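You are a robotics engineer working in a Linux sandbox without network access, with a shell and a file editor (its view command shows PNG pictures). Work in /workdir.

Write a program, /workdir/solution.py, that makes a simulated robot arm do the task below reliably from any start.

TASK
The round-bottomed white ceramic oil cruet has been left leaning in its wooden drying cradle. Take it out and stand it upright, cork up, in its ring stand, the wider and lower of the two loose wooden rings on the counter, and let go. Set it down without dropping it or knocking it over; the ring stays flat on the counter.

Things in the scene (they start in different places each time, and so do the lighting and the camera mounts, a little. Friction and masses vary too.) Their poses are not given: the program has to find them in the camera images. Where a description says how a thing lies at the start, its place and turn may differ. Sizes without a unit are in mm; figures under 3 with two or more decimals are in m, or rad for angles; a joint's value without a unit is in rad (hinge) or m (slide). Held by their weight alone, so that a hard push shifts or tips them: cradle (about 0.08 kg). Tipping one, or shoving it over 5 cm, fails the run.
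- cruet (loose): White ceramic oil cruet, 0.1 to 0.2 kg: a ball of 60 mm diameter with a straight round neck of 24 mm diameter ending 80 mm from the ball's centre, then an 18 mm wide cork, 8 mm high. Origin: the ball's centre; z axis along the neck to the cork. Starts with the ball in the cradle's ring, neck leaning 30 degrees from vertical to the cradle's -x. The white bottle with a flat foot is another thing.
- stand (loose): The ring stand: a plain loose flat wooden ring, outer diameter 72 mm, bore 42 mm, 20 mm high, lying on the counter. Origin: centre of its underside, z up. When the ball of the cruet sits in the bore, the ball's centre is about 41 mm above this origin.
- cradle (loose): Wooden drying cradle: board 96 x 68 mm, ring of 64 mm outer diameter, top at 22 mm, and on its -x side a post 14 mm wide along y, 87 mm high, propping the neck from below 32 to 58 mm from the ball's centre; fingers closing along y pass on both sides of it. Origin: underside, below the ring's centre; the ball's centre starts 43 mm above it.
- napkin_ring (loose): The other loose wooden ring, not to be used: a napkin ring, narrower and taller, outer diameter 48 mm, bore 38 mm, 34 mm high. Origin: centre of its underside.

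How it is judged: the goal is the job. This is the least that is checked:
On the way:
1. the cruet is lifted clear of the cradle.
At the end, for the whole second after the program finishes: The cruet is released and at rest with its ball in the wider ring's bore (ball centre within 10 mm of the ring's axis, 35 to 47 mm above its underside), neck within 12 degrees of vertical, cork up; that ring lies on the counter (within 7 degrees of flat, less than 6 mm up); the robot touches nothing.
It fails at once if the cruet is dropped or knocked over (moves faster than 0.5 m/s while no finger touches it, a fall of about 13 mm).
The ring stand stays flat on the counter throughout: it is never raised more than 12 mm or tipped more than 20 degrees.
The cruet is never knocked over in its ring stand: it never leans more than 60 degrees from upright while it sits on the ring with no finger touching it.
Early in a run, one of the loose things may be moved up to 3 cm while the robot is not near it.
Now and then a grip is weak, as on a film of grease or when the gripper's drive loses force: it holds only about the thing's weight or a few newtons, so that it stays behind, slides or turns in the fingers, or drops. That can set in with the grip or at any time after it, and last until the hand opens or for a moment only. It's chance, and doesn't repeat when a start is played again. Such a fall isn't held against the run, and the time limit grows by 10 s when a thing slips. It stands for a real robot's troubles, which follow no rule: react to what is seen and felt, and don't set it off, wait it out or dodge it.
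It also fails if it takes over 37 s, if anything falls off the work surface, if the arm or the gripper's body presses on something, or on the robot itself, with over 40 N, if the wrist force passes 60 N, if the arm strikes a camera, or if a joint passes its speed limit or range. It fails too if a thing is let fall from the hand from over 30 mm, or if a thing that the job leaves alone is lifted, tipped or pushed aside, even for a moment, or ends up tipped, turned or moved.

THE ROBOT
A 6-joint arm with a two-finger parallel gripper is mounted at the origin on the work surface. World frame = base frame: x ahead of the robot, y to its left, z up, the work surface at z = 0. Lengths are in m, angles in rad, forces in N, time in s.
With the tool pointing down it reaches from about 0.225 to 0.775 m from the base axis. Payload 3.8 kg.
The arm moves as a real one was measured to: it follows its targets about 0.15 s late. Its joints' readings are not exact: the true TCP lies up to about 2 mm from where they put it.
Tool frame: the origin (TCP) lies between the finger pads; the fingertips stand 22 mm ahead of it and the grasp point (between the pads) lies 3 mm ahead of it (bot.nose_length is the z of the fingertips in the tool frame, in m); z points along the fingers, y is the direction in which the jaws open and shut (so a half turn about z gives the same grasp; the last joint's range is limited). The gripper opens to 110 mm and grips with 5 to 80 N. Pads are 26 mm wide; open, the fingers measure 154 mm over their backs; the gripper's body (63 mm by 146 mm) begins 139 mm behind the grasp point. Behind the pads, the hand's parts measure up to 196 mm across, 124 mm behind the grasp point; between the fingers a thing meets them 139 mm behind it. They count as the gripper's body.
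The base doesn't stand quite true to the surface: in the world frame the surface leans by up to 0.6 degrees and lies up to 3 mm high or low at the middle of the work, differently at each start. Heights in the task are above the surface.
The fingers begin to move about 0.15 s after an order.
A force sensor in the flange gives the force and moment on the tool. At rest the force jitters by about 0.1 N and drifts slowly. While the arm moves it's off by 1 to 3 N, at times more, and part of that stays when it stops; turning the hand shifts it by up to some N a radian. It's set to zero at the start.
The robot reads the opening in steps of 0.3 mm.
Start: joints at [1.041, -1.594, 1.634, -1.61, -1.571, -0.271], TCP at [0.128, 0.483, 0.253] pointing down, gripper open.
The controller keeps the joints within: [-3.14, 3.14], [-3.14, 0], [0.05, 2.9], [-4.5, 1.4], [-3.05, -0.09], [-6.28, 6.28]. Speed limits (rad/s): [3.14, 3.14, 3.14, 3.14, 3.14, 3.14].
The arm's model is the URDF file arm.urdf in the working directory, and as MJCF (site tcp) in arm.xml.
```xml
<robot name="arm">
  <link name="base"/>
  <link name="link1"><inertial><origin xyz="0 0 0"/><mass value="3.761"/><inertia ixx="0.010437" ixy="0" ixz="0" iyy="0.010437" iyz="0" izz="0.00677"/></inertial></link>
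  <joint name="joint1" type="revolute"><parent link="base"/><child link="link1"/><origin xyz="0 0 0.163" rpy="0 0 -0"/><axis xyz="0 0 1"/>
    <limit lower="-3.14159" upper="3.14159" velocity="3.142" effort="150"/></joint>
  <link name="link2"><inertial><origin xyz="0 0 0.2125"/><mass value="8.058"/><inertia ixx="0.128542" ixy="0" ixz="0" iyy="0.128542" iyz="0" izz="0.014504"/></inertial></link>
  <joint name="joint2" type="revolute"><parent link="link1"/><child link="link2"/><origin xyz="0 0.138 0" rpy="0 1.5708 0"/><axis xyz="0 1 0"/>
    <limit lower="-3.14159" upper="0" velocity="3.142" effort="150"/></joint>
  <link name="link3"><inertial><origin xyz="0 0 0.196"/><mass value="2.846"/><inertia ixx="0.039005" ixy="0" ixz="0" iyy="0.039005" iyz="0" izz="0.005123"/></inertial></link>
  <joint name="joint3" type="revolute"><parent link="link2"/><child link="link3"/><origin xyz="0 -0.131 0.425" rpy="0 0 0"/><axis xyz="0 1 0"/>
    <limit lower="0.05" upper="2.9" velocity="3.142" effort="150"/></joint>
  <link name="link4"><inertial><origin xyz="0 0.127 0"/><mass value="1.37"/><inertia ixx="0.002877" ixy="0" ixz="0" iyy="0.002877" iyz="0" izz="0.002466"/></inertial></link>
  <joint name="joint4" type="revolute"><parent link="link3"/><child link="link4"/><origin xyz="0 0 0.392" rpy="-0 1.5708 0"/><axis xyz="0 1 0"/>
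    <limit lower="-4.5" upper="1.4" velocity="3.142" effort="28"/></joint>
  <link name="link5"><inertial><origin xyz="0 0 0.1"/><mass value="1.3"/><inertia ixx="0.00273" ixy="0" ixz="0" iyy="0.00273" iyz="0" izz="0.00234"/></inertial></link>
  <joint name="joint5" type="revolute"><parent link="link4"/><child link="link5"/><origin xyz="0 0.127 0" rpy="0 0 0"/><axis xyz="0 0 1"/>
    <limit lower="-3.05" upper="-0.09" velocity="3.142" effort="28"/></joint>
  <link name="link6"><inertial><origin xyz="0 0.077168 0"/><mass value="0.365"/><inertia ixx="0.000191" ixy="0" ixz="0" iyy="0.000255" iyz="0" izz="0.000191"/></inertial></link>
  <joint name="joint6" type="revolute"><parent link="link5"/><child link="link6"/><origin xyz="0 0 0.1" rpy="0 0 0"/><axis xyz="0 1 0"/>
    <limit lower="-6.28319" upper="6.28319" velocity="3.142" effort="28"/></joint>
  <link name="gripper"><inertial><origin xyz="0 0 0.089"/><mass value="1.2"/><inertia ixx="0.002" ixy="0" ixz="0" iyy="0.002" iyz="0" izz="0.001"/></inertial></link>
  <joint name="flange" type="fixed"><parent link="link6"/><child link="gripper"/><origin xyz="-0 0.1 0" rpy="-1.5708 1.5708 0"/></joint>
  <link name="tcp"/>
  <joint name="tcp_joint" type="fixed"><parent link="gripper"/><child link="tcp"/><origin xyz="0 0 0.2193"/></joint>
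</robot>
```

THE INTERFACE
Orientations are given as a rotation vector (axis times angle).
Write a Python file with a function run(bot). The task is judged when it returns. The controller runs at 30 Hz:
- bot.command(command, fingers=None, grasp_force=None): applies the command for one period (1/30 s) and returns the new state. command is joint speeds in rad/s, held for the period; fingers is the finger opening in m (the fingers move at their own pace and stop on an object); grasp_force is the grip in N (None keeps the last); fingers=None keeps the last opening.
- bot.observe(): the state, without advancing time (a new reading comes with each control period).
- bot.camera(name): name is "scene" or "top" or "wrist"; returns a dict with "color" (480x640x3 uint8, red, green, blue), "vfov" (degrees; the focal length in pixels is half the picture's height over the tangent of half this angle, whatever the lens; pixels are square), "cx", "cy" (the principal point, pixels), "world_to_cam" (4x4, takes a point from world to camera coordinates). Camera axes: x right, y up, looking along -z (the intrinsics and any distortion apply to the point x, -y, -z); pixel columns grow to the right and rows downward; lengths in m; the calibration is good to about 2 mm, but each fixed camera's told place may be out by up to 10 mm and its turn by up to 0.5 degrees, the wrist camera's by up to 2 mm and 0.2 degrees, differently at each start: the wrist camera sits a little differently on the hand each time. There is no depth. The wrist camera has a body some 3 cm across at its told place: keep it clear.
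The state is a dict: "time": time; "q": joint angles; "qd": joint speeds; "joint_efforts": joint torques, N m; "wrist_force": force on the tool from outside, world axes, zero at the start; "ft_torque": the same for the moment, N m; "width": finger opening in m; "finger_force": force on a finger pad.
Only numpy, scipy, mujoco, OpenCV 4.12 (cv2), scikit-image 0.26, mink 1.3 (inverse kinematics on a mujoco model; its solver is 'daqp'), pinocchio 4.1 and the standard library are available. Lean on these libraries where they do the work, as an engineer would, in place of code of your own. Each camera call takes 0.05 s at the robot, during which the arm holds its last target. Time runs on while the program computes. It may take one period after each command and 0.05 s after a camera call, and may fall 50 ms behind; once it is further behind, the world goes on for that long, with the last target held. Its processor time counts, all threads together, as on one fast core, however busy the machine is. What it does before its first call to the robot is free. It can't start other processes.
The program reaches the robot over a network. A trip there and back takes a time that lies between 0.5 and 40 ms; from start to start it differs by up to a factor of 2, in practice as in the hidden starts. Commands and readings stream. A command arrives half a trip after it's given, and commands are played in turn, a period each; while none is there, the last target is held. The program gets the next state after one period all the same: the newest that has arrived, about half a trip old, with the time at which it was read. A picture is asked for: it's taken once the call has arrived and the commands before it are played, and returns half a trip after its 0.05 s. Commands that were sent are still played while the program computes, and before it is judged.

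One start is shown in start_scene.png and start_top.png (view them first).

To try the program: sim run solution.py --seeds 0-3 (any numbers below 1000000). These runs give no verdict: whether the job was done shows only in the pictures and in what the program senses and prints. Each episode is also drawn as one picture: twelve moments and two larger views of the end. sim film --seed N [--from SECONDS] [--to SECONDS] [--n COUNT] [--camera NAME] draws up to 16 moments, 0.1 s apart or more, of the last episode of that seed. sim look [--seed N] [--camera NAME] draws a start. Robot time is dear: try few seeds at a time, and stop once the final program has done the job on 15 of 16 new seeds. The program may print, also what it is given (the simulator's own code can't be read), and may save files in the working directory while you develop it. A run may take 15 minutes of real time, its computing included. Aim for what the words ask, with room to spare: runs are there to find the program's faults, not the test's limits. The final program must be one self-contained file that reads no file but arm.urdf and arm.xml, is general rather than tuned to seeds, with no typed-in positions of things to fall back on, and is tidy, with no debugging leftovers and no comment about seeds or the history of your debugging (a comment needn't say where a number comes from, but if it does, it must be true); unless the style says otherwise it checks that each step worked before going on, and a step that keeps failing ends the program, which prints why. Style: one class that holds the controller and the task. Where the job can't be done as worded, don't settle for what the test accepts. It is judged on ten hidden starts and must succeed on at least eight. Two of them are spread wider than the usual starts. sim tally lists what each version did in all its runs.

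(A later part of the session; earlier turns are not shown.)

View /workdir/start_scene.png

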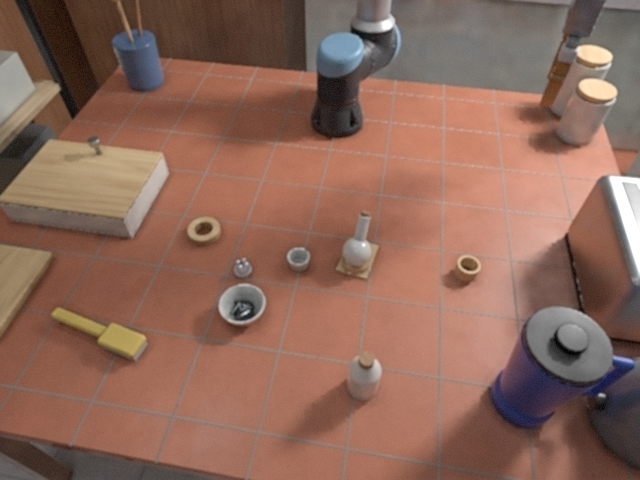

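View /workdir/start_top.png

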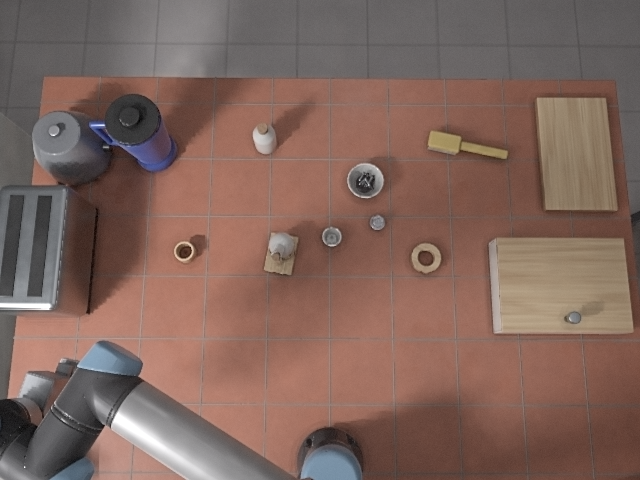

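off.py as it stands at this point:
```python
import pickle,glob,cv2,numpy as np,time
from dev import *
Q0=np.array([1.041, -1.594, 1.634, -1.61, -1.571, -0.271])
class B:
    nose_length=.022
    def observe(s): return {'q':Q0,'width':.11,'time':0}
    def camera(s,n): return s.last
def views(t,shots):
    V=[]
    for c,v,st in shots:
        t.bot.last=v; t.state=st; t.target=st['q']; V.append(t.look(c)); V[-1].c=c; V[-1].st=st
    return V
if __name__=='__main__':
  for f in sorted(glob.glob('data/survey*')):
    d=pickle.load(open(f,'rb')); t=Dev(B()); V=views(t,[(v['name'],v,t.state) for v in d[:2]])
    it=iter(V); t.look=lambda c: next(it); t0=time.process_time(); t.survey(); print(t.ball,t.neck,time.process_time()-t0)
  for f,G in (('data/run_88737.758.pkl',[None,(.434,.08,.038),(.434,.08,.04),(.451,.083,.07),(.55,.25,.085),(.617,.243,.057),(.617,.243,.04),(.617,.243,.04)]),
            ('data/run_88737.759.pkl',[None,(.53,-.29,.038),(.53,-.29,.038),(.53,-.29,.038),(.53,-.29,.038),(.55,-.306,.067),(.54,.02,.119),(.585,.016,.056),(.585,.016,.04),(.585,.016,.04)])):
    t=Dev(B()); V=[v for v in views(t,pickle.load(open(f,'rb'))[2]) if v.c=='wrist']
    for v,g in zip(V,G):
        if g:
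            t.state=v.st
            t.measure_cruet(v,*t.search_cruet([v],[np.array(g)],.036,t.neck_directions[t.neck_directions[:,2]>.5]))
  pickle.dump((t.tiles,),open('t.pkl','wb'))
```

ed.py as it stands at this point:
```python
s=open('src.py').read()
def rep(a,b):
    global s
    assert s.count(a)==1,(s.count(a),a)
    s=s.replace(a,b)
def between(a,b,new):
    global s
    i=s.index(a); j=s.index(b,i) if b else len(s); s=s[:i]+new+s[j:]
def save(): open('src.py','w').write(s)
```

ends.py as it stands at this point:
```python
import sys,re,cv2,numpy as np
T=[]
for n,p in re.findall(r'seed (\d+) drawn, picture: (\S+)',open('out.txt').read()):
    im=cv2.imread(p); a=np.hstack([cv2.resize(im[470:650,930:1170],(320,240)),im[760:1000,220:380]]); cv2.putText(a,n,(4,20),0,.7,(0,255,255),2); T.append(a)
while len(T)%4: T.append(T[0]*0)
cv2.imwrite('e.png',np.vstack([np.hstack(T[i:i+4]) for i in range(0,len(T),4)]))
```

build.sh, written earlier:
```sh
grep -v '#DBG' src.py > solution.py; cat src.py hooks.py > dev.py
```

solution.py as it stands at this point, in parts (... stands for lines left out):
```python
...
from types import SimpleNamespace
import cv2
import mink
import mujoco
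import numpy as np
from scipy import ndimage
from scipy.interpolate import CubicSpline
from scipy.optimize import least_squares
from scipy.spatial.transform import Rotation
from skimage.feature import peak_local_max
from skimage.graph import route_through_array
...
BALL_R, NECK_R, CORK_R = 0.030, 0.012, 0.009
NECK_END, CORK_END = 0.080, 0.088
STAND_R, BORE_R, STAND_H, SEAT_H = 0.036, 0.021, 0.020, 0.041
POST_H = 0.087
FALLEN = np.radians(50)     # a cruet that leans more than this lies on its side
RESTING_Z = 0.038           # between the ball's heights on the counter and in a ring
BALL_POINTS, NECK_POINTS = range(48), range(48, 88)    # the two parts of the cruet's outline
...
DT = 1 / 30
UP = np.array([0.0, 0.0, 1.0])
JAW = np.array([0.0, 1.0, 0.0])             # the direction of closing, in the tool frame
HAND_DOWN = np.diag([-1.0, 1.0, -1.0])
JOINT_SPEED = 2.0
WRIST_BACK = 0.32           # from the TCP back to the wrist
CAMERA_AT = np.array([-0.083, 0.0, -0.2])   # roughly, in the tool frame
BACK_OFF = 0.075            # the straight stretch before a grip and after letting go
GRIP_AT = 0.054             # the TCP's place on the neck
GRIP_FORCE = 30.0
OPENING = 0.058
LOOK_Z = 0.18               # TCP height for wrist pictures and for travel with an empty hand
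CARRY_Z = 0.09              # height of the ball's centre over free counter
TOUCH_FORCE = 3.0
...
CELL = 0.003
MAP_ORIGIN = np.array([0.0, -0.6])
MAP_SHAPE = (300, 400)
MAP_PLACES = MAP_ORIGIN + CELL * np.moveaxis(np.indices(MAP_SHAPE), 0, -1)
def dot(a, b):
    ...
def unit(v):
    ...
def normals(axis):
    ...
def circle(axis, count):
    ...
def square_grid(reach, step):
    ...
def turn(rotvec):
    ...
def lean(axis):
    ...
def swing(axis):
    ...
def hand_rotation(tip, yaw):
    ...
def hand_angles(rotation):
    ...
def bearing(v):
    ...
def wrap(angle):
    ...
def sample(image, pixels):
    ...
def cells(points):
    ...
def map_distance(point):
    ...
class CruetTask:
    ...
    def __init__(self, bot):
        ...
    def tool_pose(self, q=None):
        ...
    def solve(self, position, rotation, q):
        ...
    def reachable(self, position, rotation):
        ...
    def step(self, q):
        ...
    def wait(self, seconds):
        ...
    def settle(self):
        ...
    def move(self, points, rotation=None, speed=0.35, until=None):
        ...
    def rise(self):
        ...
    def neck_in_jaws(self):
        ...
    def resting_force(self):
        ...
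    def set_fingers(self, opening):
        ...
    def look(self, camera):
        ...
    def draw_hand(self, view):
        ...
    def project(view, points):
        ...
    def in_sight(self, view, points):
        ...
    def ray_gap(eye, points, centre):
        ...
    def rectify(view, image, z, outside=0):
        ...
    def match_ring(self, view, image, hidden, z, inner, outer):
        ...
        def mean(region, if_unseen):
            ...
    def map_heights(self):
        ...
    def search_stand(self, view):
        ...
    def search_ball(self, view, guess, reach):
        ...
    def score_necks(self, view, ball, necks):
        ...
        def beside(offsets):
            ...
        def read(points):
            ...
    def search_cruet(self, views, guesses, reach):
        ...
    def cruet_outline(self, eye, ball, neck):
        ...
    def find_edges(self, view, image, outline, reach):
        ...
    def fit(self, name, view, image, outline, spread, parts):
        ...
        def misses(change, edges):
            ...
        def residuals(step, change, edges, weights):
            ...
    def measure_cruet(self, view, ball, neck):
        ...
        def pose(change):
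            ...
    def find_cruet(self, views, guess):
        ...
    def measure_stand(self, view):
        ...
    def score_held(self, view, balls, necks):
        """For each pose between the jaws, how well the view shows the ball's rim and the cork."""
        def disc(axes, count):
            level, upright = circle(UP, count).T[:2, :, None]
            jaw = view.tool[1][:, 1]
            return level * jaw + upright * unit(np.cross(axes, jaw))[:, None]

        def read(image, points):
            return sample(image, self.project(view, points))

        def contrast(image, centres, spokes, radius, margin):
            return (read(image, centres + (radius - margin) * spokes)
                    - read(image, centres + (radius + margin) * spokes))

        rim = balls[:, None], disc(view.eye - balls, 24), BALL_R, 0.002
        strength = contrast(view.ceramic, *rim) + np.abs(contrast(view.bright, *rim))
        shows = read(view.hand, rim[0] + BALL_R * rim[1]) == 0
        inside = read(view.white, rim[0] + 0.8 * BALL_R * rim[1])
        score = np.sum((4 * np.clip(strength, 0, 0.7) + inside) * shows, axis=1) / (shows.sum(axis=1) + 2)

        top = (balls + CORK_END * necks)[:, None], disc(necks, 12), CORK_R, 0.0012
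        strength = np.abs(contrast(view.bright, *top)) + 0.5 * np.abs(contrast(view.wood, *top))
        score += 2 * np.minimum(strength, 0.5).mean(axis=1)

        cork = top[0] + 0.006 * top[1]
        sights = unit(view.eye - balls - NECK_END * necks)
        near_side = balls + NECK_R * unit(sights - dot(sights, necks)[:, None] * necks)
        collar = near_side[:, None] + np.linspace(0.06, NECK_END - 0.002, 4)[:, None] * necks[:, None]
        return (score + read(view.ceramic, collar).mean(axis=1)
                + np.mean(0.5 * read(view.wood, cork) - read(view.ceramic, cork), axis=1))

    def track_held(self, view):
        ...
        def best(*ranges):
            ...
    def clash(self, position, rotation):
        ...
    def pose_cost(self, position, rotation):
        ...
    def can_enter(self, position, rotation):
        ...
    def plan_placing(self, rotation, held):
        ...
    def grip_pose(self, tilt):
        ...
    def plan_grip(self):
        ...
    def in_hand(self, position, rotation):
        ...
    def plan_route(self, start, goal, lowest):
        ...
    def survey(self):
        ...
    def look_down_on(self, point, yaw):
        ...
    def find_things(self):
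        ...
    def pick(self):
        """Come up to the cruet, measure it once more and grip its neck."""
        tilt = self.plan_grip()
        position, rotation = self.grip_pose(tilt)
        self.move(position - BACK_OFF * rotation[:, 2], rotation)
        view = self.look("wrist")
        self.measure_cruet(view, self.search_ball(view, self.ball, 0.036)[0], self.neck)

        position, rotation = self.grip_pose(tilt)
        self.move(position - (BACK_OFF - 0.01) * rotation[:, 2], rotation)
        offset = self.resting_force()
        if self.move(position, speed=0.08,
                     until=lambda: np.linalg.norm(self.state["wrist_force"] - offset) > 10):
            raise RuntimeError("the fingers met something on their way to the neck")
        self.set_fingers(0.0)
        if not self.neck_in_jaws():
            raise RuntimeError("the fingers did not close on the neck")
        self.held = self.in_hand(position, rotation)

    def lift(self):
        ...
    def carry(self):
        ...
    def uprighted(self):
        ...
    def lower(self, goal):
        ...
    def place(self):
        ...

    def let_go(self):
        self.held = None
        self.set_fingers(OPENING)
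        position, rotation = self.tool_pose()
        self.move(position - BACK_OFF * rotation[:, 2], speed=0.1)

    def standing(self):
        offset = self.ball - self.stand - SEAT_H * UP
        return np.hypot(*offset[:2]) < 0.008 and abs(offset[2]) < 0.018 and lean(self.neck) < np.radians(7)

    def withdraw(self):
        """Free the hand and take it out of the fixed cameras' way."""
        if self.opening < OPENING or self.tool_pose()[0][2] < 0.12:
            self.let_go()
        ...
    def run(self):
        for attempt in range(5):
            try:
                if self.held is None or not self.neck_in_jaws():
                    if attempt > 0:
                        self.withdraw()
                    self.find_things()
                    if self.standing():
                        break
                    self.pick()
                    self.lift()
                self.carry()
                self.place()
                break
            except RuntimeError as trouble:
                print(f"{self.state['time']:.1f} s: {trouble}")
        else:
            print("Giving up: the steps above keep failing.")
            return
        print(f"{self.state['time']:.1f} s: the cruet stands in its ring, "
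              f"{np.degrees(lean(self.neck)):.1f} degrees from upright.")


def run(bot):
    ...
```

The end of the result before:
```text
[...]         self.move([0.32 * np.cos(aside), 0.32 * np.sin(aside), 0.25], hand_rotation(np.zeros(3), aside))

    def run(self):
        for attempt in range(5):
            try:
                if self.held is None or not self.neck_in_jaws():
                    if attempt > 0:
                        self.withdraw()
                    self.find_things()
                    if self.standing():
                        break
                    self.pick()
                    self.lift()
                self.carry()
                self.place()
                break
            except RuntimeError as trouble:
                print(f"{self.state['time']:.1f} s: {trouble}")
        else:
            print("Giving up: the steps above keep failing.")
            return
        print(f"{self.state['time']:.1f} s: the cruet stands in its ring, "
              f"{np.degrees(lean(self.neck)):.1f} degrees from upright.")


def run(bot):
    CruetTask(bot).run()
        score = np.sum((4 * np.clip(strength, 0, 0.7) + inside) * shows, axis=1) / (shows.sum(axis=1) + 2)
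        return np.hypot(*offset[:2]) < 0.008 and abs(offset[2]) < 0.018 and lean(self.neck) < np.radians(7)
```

```bash
cd /workdir; cat > off6.py <<'E'
from off import *
np.set_printoptions(precision=1,linewidth=250)
for f in sorted(glob.glob('data/run_*')+glob.glob('old/run_16[4-9]*')):
    _,L,S=pickle.load(open(f,'rb')); L=np.array(L); t=Dev(B())
    ts=[s['time'] for c,_,s in S if c=='wrist' and s['width']<.03]
    if len(ts)<3: continue
    h=L[(L[:,0]>ts[-2])&(L[:,0]<=ts[-1])]; F=h[:,5]-h[:3,5].mean(); k=np.argmax(F>3)
    print(f[-13:],'pre',F[:k-6].min().round(1),F[:k-6].max().round(1),F[k-12:])
E
python off6.py
```

```text
17971.523.pkl pre -0.3 1.1 [-0.3  0.   0.2 -0.3 -0.2  0.2  0.1 -0.2 -0.3  0.1  0.3  2.3  3.2  2.   1.1  0.5  0.2 -0.1 -0.1  0.1  0.4  0.1]
17971.573.pkl pre -0.4 0.8 [ 0.1 -0.2 -0.  -0.3 -0.2 -0.2  0.1 -0.1  0.1 -0.1  0.2  3.   7.1  4.8  9.8  7.8  3.8  1.5  0.9  0.6  0.2]
18005.003.pkl pre -0.5 0.6 [-0.2 -0.3 -0.3 -0.4  0.3  0.3  0.2  0.4  0.7  0.1  0.9  2.6  3.6  6.6  9.   5.9  3.8  2.4  1.9  1.3  1.1  1.1]
16476.251.pkl pre -1.0 0.2 [-0.2 -0.2 -0.6 -1.  -0.5 -0.3 -0.2 -0.5 -0.6  0.6  2.3  1.6  5.8 12.9 15.4 10.9  7.   4.7  3.6  2.6  2.2  2.   2.1]
16476.252.pkl pre -0.6 0.6 [ 0.1  0.1 -0.3 -0.1 -0.3 -0.5 -0.4 -0.7 -0.6 -0.4 -0.6  0.2  3.8  8.5 11.4  6.3  3.2  1.6  0.6 -0.2 -0.5]
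16476.324.pkl pre -0.5 0.7 [ 0.2  0.6  0.   0.3  0.5 -0.2  0.1 -0.1 -0.  -0.2  0.6  2.8  5.   8.2 10.8  7.4  4.   2.3  2.   1.3  0.9]
16476.406.pkl pre -1.1 0.1 [-0.4 -0.9 -0.6 -0.6 -0.5 -0.5  0.2 -0.2 -0.1 -0.1  0.3  2.2  5.8 12.8 15.6 10.3  6.7  4.9  3.7]
16499.829.pkl pre -0.3 0.7 [ 0.1  0.2  0.1 -0.   0.1  0.1  0.   0.6  2.9  1.7  1.7  2.1  6.7 14.  17.6 11.9  7.   5.   4.   3. ]
16501.762.pkl pre -1.0 0.3 [-0.3 -0.2 -0.5 -1.  -0.2 -0.5 -0.7 -0.3 -0.3 -0.1  1.   1.9  3.1  4.1  5.3  3.3  1.1  0.  -0.4 -0.4 -0.8]
16501.796.pkl pre -0.4 1.0 [ 0.5  0.1  0.2  0.6  0.3  0.2  0.1  0.3 -0.1  0.5  1.7  1.7  3.6  9.9 13.8  9.3  5.8  4.1  2.7  2.4  1.7  1.6]
16506.900.pkl pre -0.5 0.8 [ 0.2  0.2  0.1 -0.3 -0.5 -0.1 -0.1  1.4  1.5  0.8  0.7  0.7  4.8 10.4 12.9  9.4  6.4  4.5  3.9  3.   2.5]
16877.501.pkl pre -0.8 0.7 [-0.4 -0.8 -0.8 -0.4 -0.6 -0.  -0.1  1.9  1.8  1.   1.1  0.9  4.   7.  10.   8.1  6.1  4.6  3.4  2.7  2.4  2.4  2.2]
16877.523.pkl pre -0.1 1.0 [ 0.5  0.6  0.6  0.8  0.8  1.   0.4  0.7  0.6  0.2  0.5  1.2  3.1  7.5  9.7 11.   8.6  6.3  4.6  3.9  2.1  2.3  2.1  2.2  2.   1.8  2.1  2.   2.2  2.1  2.5  2.2  2.2  2.1  2.2  2.   1.3  1.1  0.8  1.   0.8  1.   1.3  0.6  1.4  1.7  1.5  1.6  1.3
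  1.8  1.6  1.6  2.3  1.4  1.7  1.9  2.   2.1  2.5  2.6  1.9  1.9  2.   1.5  1.5  1.7  1.5  1.8  1.5  1.7  0.9  1.   1.   0.1  0.1  0.   0.3  0.1  0.4  0.2  0.6  1.6  1.1  1.4  2.2  1.5  2.   2.3  2.5  2.1  1.9  1.9  1.9  2.2  1.6  1.3  1.1  0.6
  1.   0.5  1.6  0.7  0.9  1.5  1.4  1.   1.2  1.4  1.3  1.6  1.5  1.7  0.5  0.9  1.   1.2  1.   1.3  0.6  1.7  0.9  1.2  1.1  0.6  0.6  1.3  1.   1.1  0.8  0.3  1.7  1.7  2.   1.1  0.6  2.   0.6  2.1  1.8  1.6  1.1  1.6  3.1  1.7  2.6  2.5  0.5
  1.4 -0.2  0.7  0.4  1.1  0.9  1.2  0.5  2.1  0.8  1.1  0.9  1.4  1.7  1.3  2.9  1.7  1.3  0.9  1.5  1.1  1.5  1.2  1.6  1.6  1.3  1.6  1.   1.5  1.6  1.4  1.9  1.2  1.5  2.4  1.6  1.6  1.9  0.9  1.6  0.8  1.6  0.1  1.7  2.1  0.5  1.8  2.4  2.2
  2.1  1.4  1.4  0.9  0.7  0.8  2.3  1.1  1.4  2.1  0.6  0.7  0.2  0.1  0.6  1.3  2.1  1.4  0.5  1.   0.7  1.6  2.3  1.9  1.7  1.5  1.7  1.1  1.9  1.7  1.5  1.2  1.1  1.1  1.3  1.3  1.6  1.9  1.5  1.7  1.5  1.3  1.   0.9  2.1  1.5  2.5  2.1  2.3
  2.1  2.3  1.7  2.2  1.8  1.9  1.7  0.9  1.   0.2  1.5  1.1  1.7  0.4  1.   0.5  1.4  1.5  1.5  2.1  0.9  0.7  0.6  0.6  1.5  2.4  1.6  1.   1.7  1.6  1.1  1.4  1.4  1.1  1.1  0.9  0.8  0.4  0.1  0.6  1.3  1.2  1.4  1.   1.3  1.   1.5  1.1  1.2
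  1.1  1.   1.5  1.2  1.6  1.9  1.2  1.8  1.5  1.1  0.8  0.6  1.1  1.3  1.9  1.6  1.3  1.7  1.3  1.7  1.9  1.6  1.8  2.   2.2  2.7  2.4  1.6  1.7  1.9  1.7  1.7  1.7  2.   2.   2.   2.2  1.8  2.9  1.5  0.6  1.4  1.3  1.3  1.1  1.6  0.9  1.3  1.1
  1.4  1.8  1.6  1.6  1.6  2.1  2.2  2.4  2.8  2.4  2.3  2.1  1.3  1.6  0.3 -0.6 -0.5 -0.7 -0.7 -1.  -0.8 -0.7  0.1  0.8  0.7  0.9 -1.2 -0.8 -0.8 -0.4 -0.6 -1.  -1.2 -0.7 -0.6 -0.6 -0.8 -0.7 -1.  -0.7 -0.8 -1.1]
16929.087.pkl pre -1.1 0.6 [-0.3 -0.3 -0.3 -0.1 -0.2 -0.3  0.2  0.2 -0.5 -0.4  0.1  2.1  4.1  7.3 10.4  7.1  3.4  2.4  1.3  1.   0.9  0.5]
16964.995.pkl pre -0.4 0.7 [ 0.7  0.3  0.4  0.7  0.6 -0.2  0.2  0.1  0.1  0.3  0.5  2.1  4.8  8.  10.   5.   3.6  2.4  1.7  1.2]
```

```bash
cd /workdir; python - <<'E'
from ed import *
rep('''        self.move(position - BACK_OFF * rotation[:, 2], rotation)
        view''','''        entry = position - BACK_OFF * rotation[:, 2]
        self.move([np.r_[entry[:2], max(entry[2], LOOK_Z - 0.04)], entry], rotation)
        view''')
rep('''        score = np.sum((4 * np.clip(strength, 0, 0.7) + inside) * shows, axis=1) / (shows.sum(axis=1) + 2)
''','''        evidence = (4 * np.clip(strength, 0, 0.7) + inside) * shows
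        score = evidence.sum(axis=1) / (shows.sum(axis=1) + 2)
''')
rep('''        return np.hypot(*offset[:2]) < 0.008 and abs(offset[2]) < 0.018 and lean(self.neck) < np.radians(7)''','''        in_stand = np.hypot(*offset[:2]) < 0.008 and abs(offset[2]) < 0.016
        return in_stand and lean(self.neck) < np.radians(7)''')
rep('''    def standing(self):
''','''    def standing(self):
        """Whether the cruet, as last measured, is upright in the stand."""
''')
rep('''degrees from upright.")''','''degrees from upright and "
              f"{1000 * np.hypot(*(self.ball - self.stand)[:2]):.1f} mm off centre.")''')
save()
E
sh build.sh; grep -n "DBG\|dbg\|trace\|print" solution.py; sim run solution.py --seeds 100-107 > out.txt; grep -v "drawn\|printed" out.txt; python ends.py
```

View /workdir/e.png

```text
827:                print(f"{self.state['time']:.1f} s: {trouble}")
829:            print("Giving up: the steps above keep failing.")
831:        print(f"{self.state['time']:.1f} s: the cruet stands in its ring, "
seed 100: ran (21.57 s, 0.23 s of it while the program computed)
  peaks (forces smoothed over 0.04 s; joint_speed as a share of its limit): {'wrist_N': 9.32, 'joint_speed': 0.6}
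    20.1 s: the cruet stands in its ring, 0.5 degrees from upright and 0.7 mm off centre.
seed 101: ran (17.61 s, 0.22 s of it while the program computed)
  peaks (forces smoothed over 0.04 s; joint_speed as a share of its limit): {'wrist_N': 7.84, 'joint_speed': 0.46}
    16.2 s: the cruet stands in its ring, 0.2 degrees from upright and 0.6 mm off centre.
seed 102: ran (18.62 s, 0.22 s of it while the program computed)
  peaks (forces smoothed over 0.04 s; joint_speed as a share of its limit): {'wrist_N': 10.79, 'joint_speed': 0.41}
    17.2 s: the cruet stands in its ring, 0.2 degrees from upright and 0.2 mm off centre.
seed 103: ran (18.94 s, 0.23 s of it while the program computed)
  peaks (forces smoothed over 0.04 s; joint_speed as a share of its limit): {'wrist_N': 11.39, 'joint_speed': 0.52}
    17.5 s: the cruet stands in its ring, 1.1 degrees from upright and 0.6 mm off centre.
seed 104: ran (19.77 s, 0.22 s of it while the program computed)
  peaks (forces smoothed over 0.04 s; joint_speed as a share of its limit): {'wrist_N': 2.31, 'joint_speed': 0.49}
    18.4 s: the cruet stands in its ring, 0.6 degrees from upright and 0.6 mm off centre.
seed 105: stopped at 37.00 s: out of time (37.0 s, 0.26 s of it while the program computed)
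  peaks (forces smoothed over 0.04 s; joint_speed as a share of its limit): {'wrist_N': 2.96, 'joint_speed': 0.49}
    20.0 s: the cruet has not come to sit upright in the stand
    27.3 s: the cruet has not come to sit upright in the stand
    34.6 s: the cruet has not come to sit upright in the stand
seed 106: ran (19.98 s, 0.19 s of it while the program computed)
  peaks (forces smoothed over 0.04 s; joint_speed as a share of its limit): {'wrist_N': 5.54, 'joint_speed': 0.53}
    18.6 s: the cruet stands in its ring, 0.7 degrees from upright and 0.5 mm off centre.
seed 107: ran (18.52 s, 0.21 s of it while the program computed)
  peaks (forces smoothed over 0.04 s; joint_speed as a share of its limit): {'wrist_N': 11.11, 'joint_speed': 0.53}
    17.1 s: the cruet stands in its ring, 0.6 degrees from upright and 0.5 mm off centre.
8 run
```

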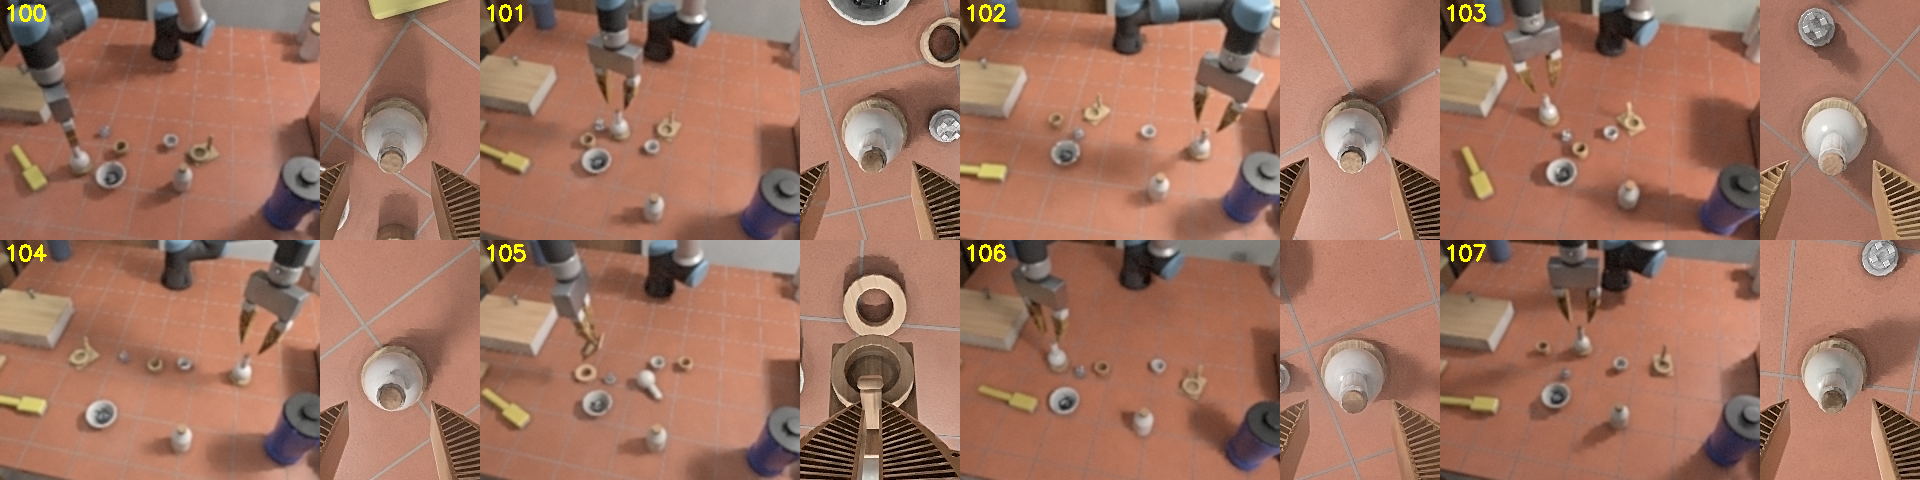

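```bash
cd /workdir; sim film --seed 105 --from 3 --to 12 --n 16 --camera wrist; sim film --seed 105 --from 5 --to 12 --n 12 --camera scene; ls -t pics | head -3; cp pics/$(ls -t pics | sed -n 2p) m.png; cp pics/$(ls -t pics | sed -n 1p) h.png
```

View /workdir/m.png

View /workdir/h.png

```text
picture: /workdir/pics/part_1_105.png
picture: /workdir/pics/part_2_105.png
part_2_105.png
part_1_105.png
film_35_107.png
```

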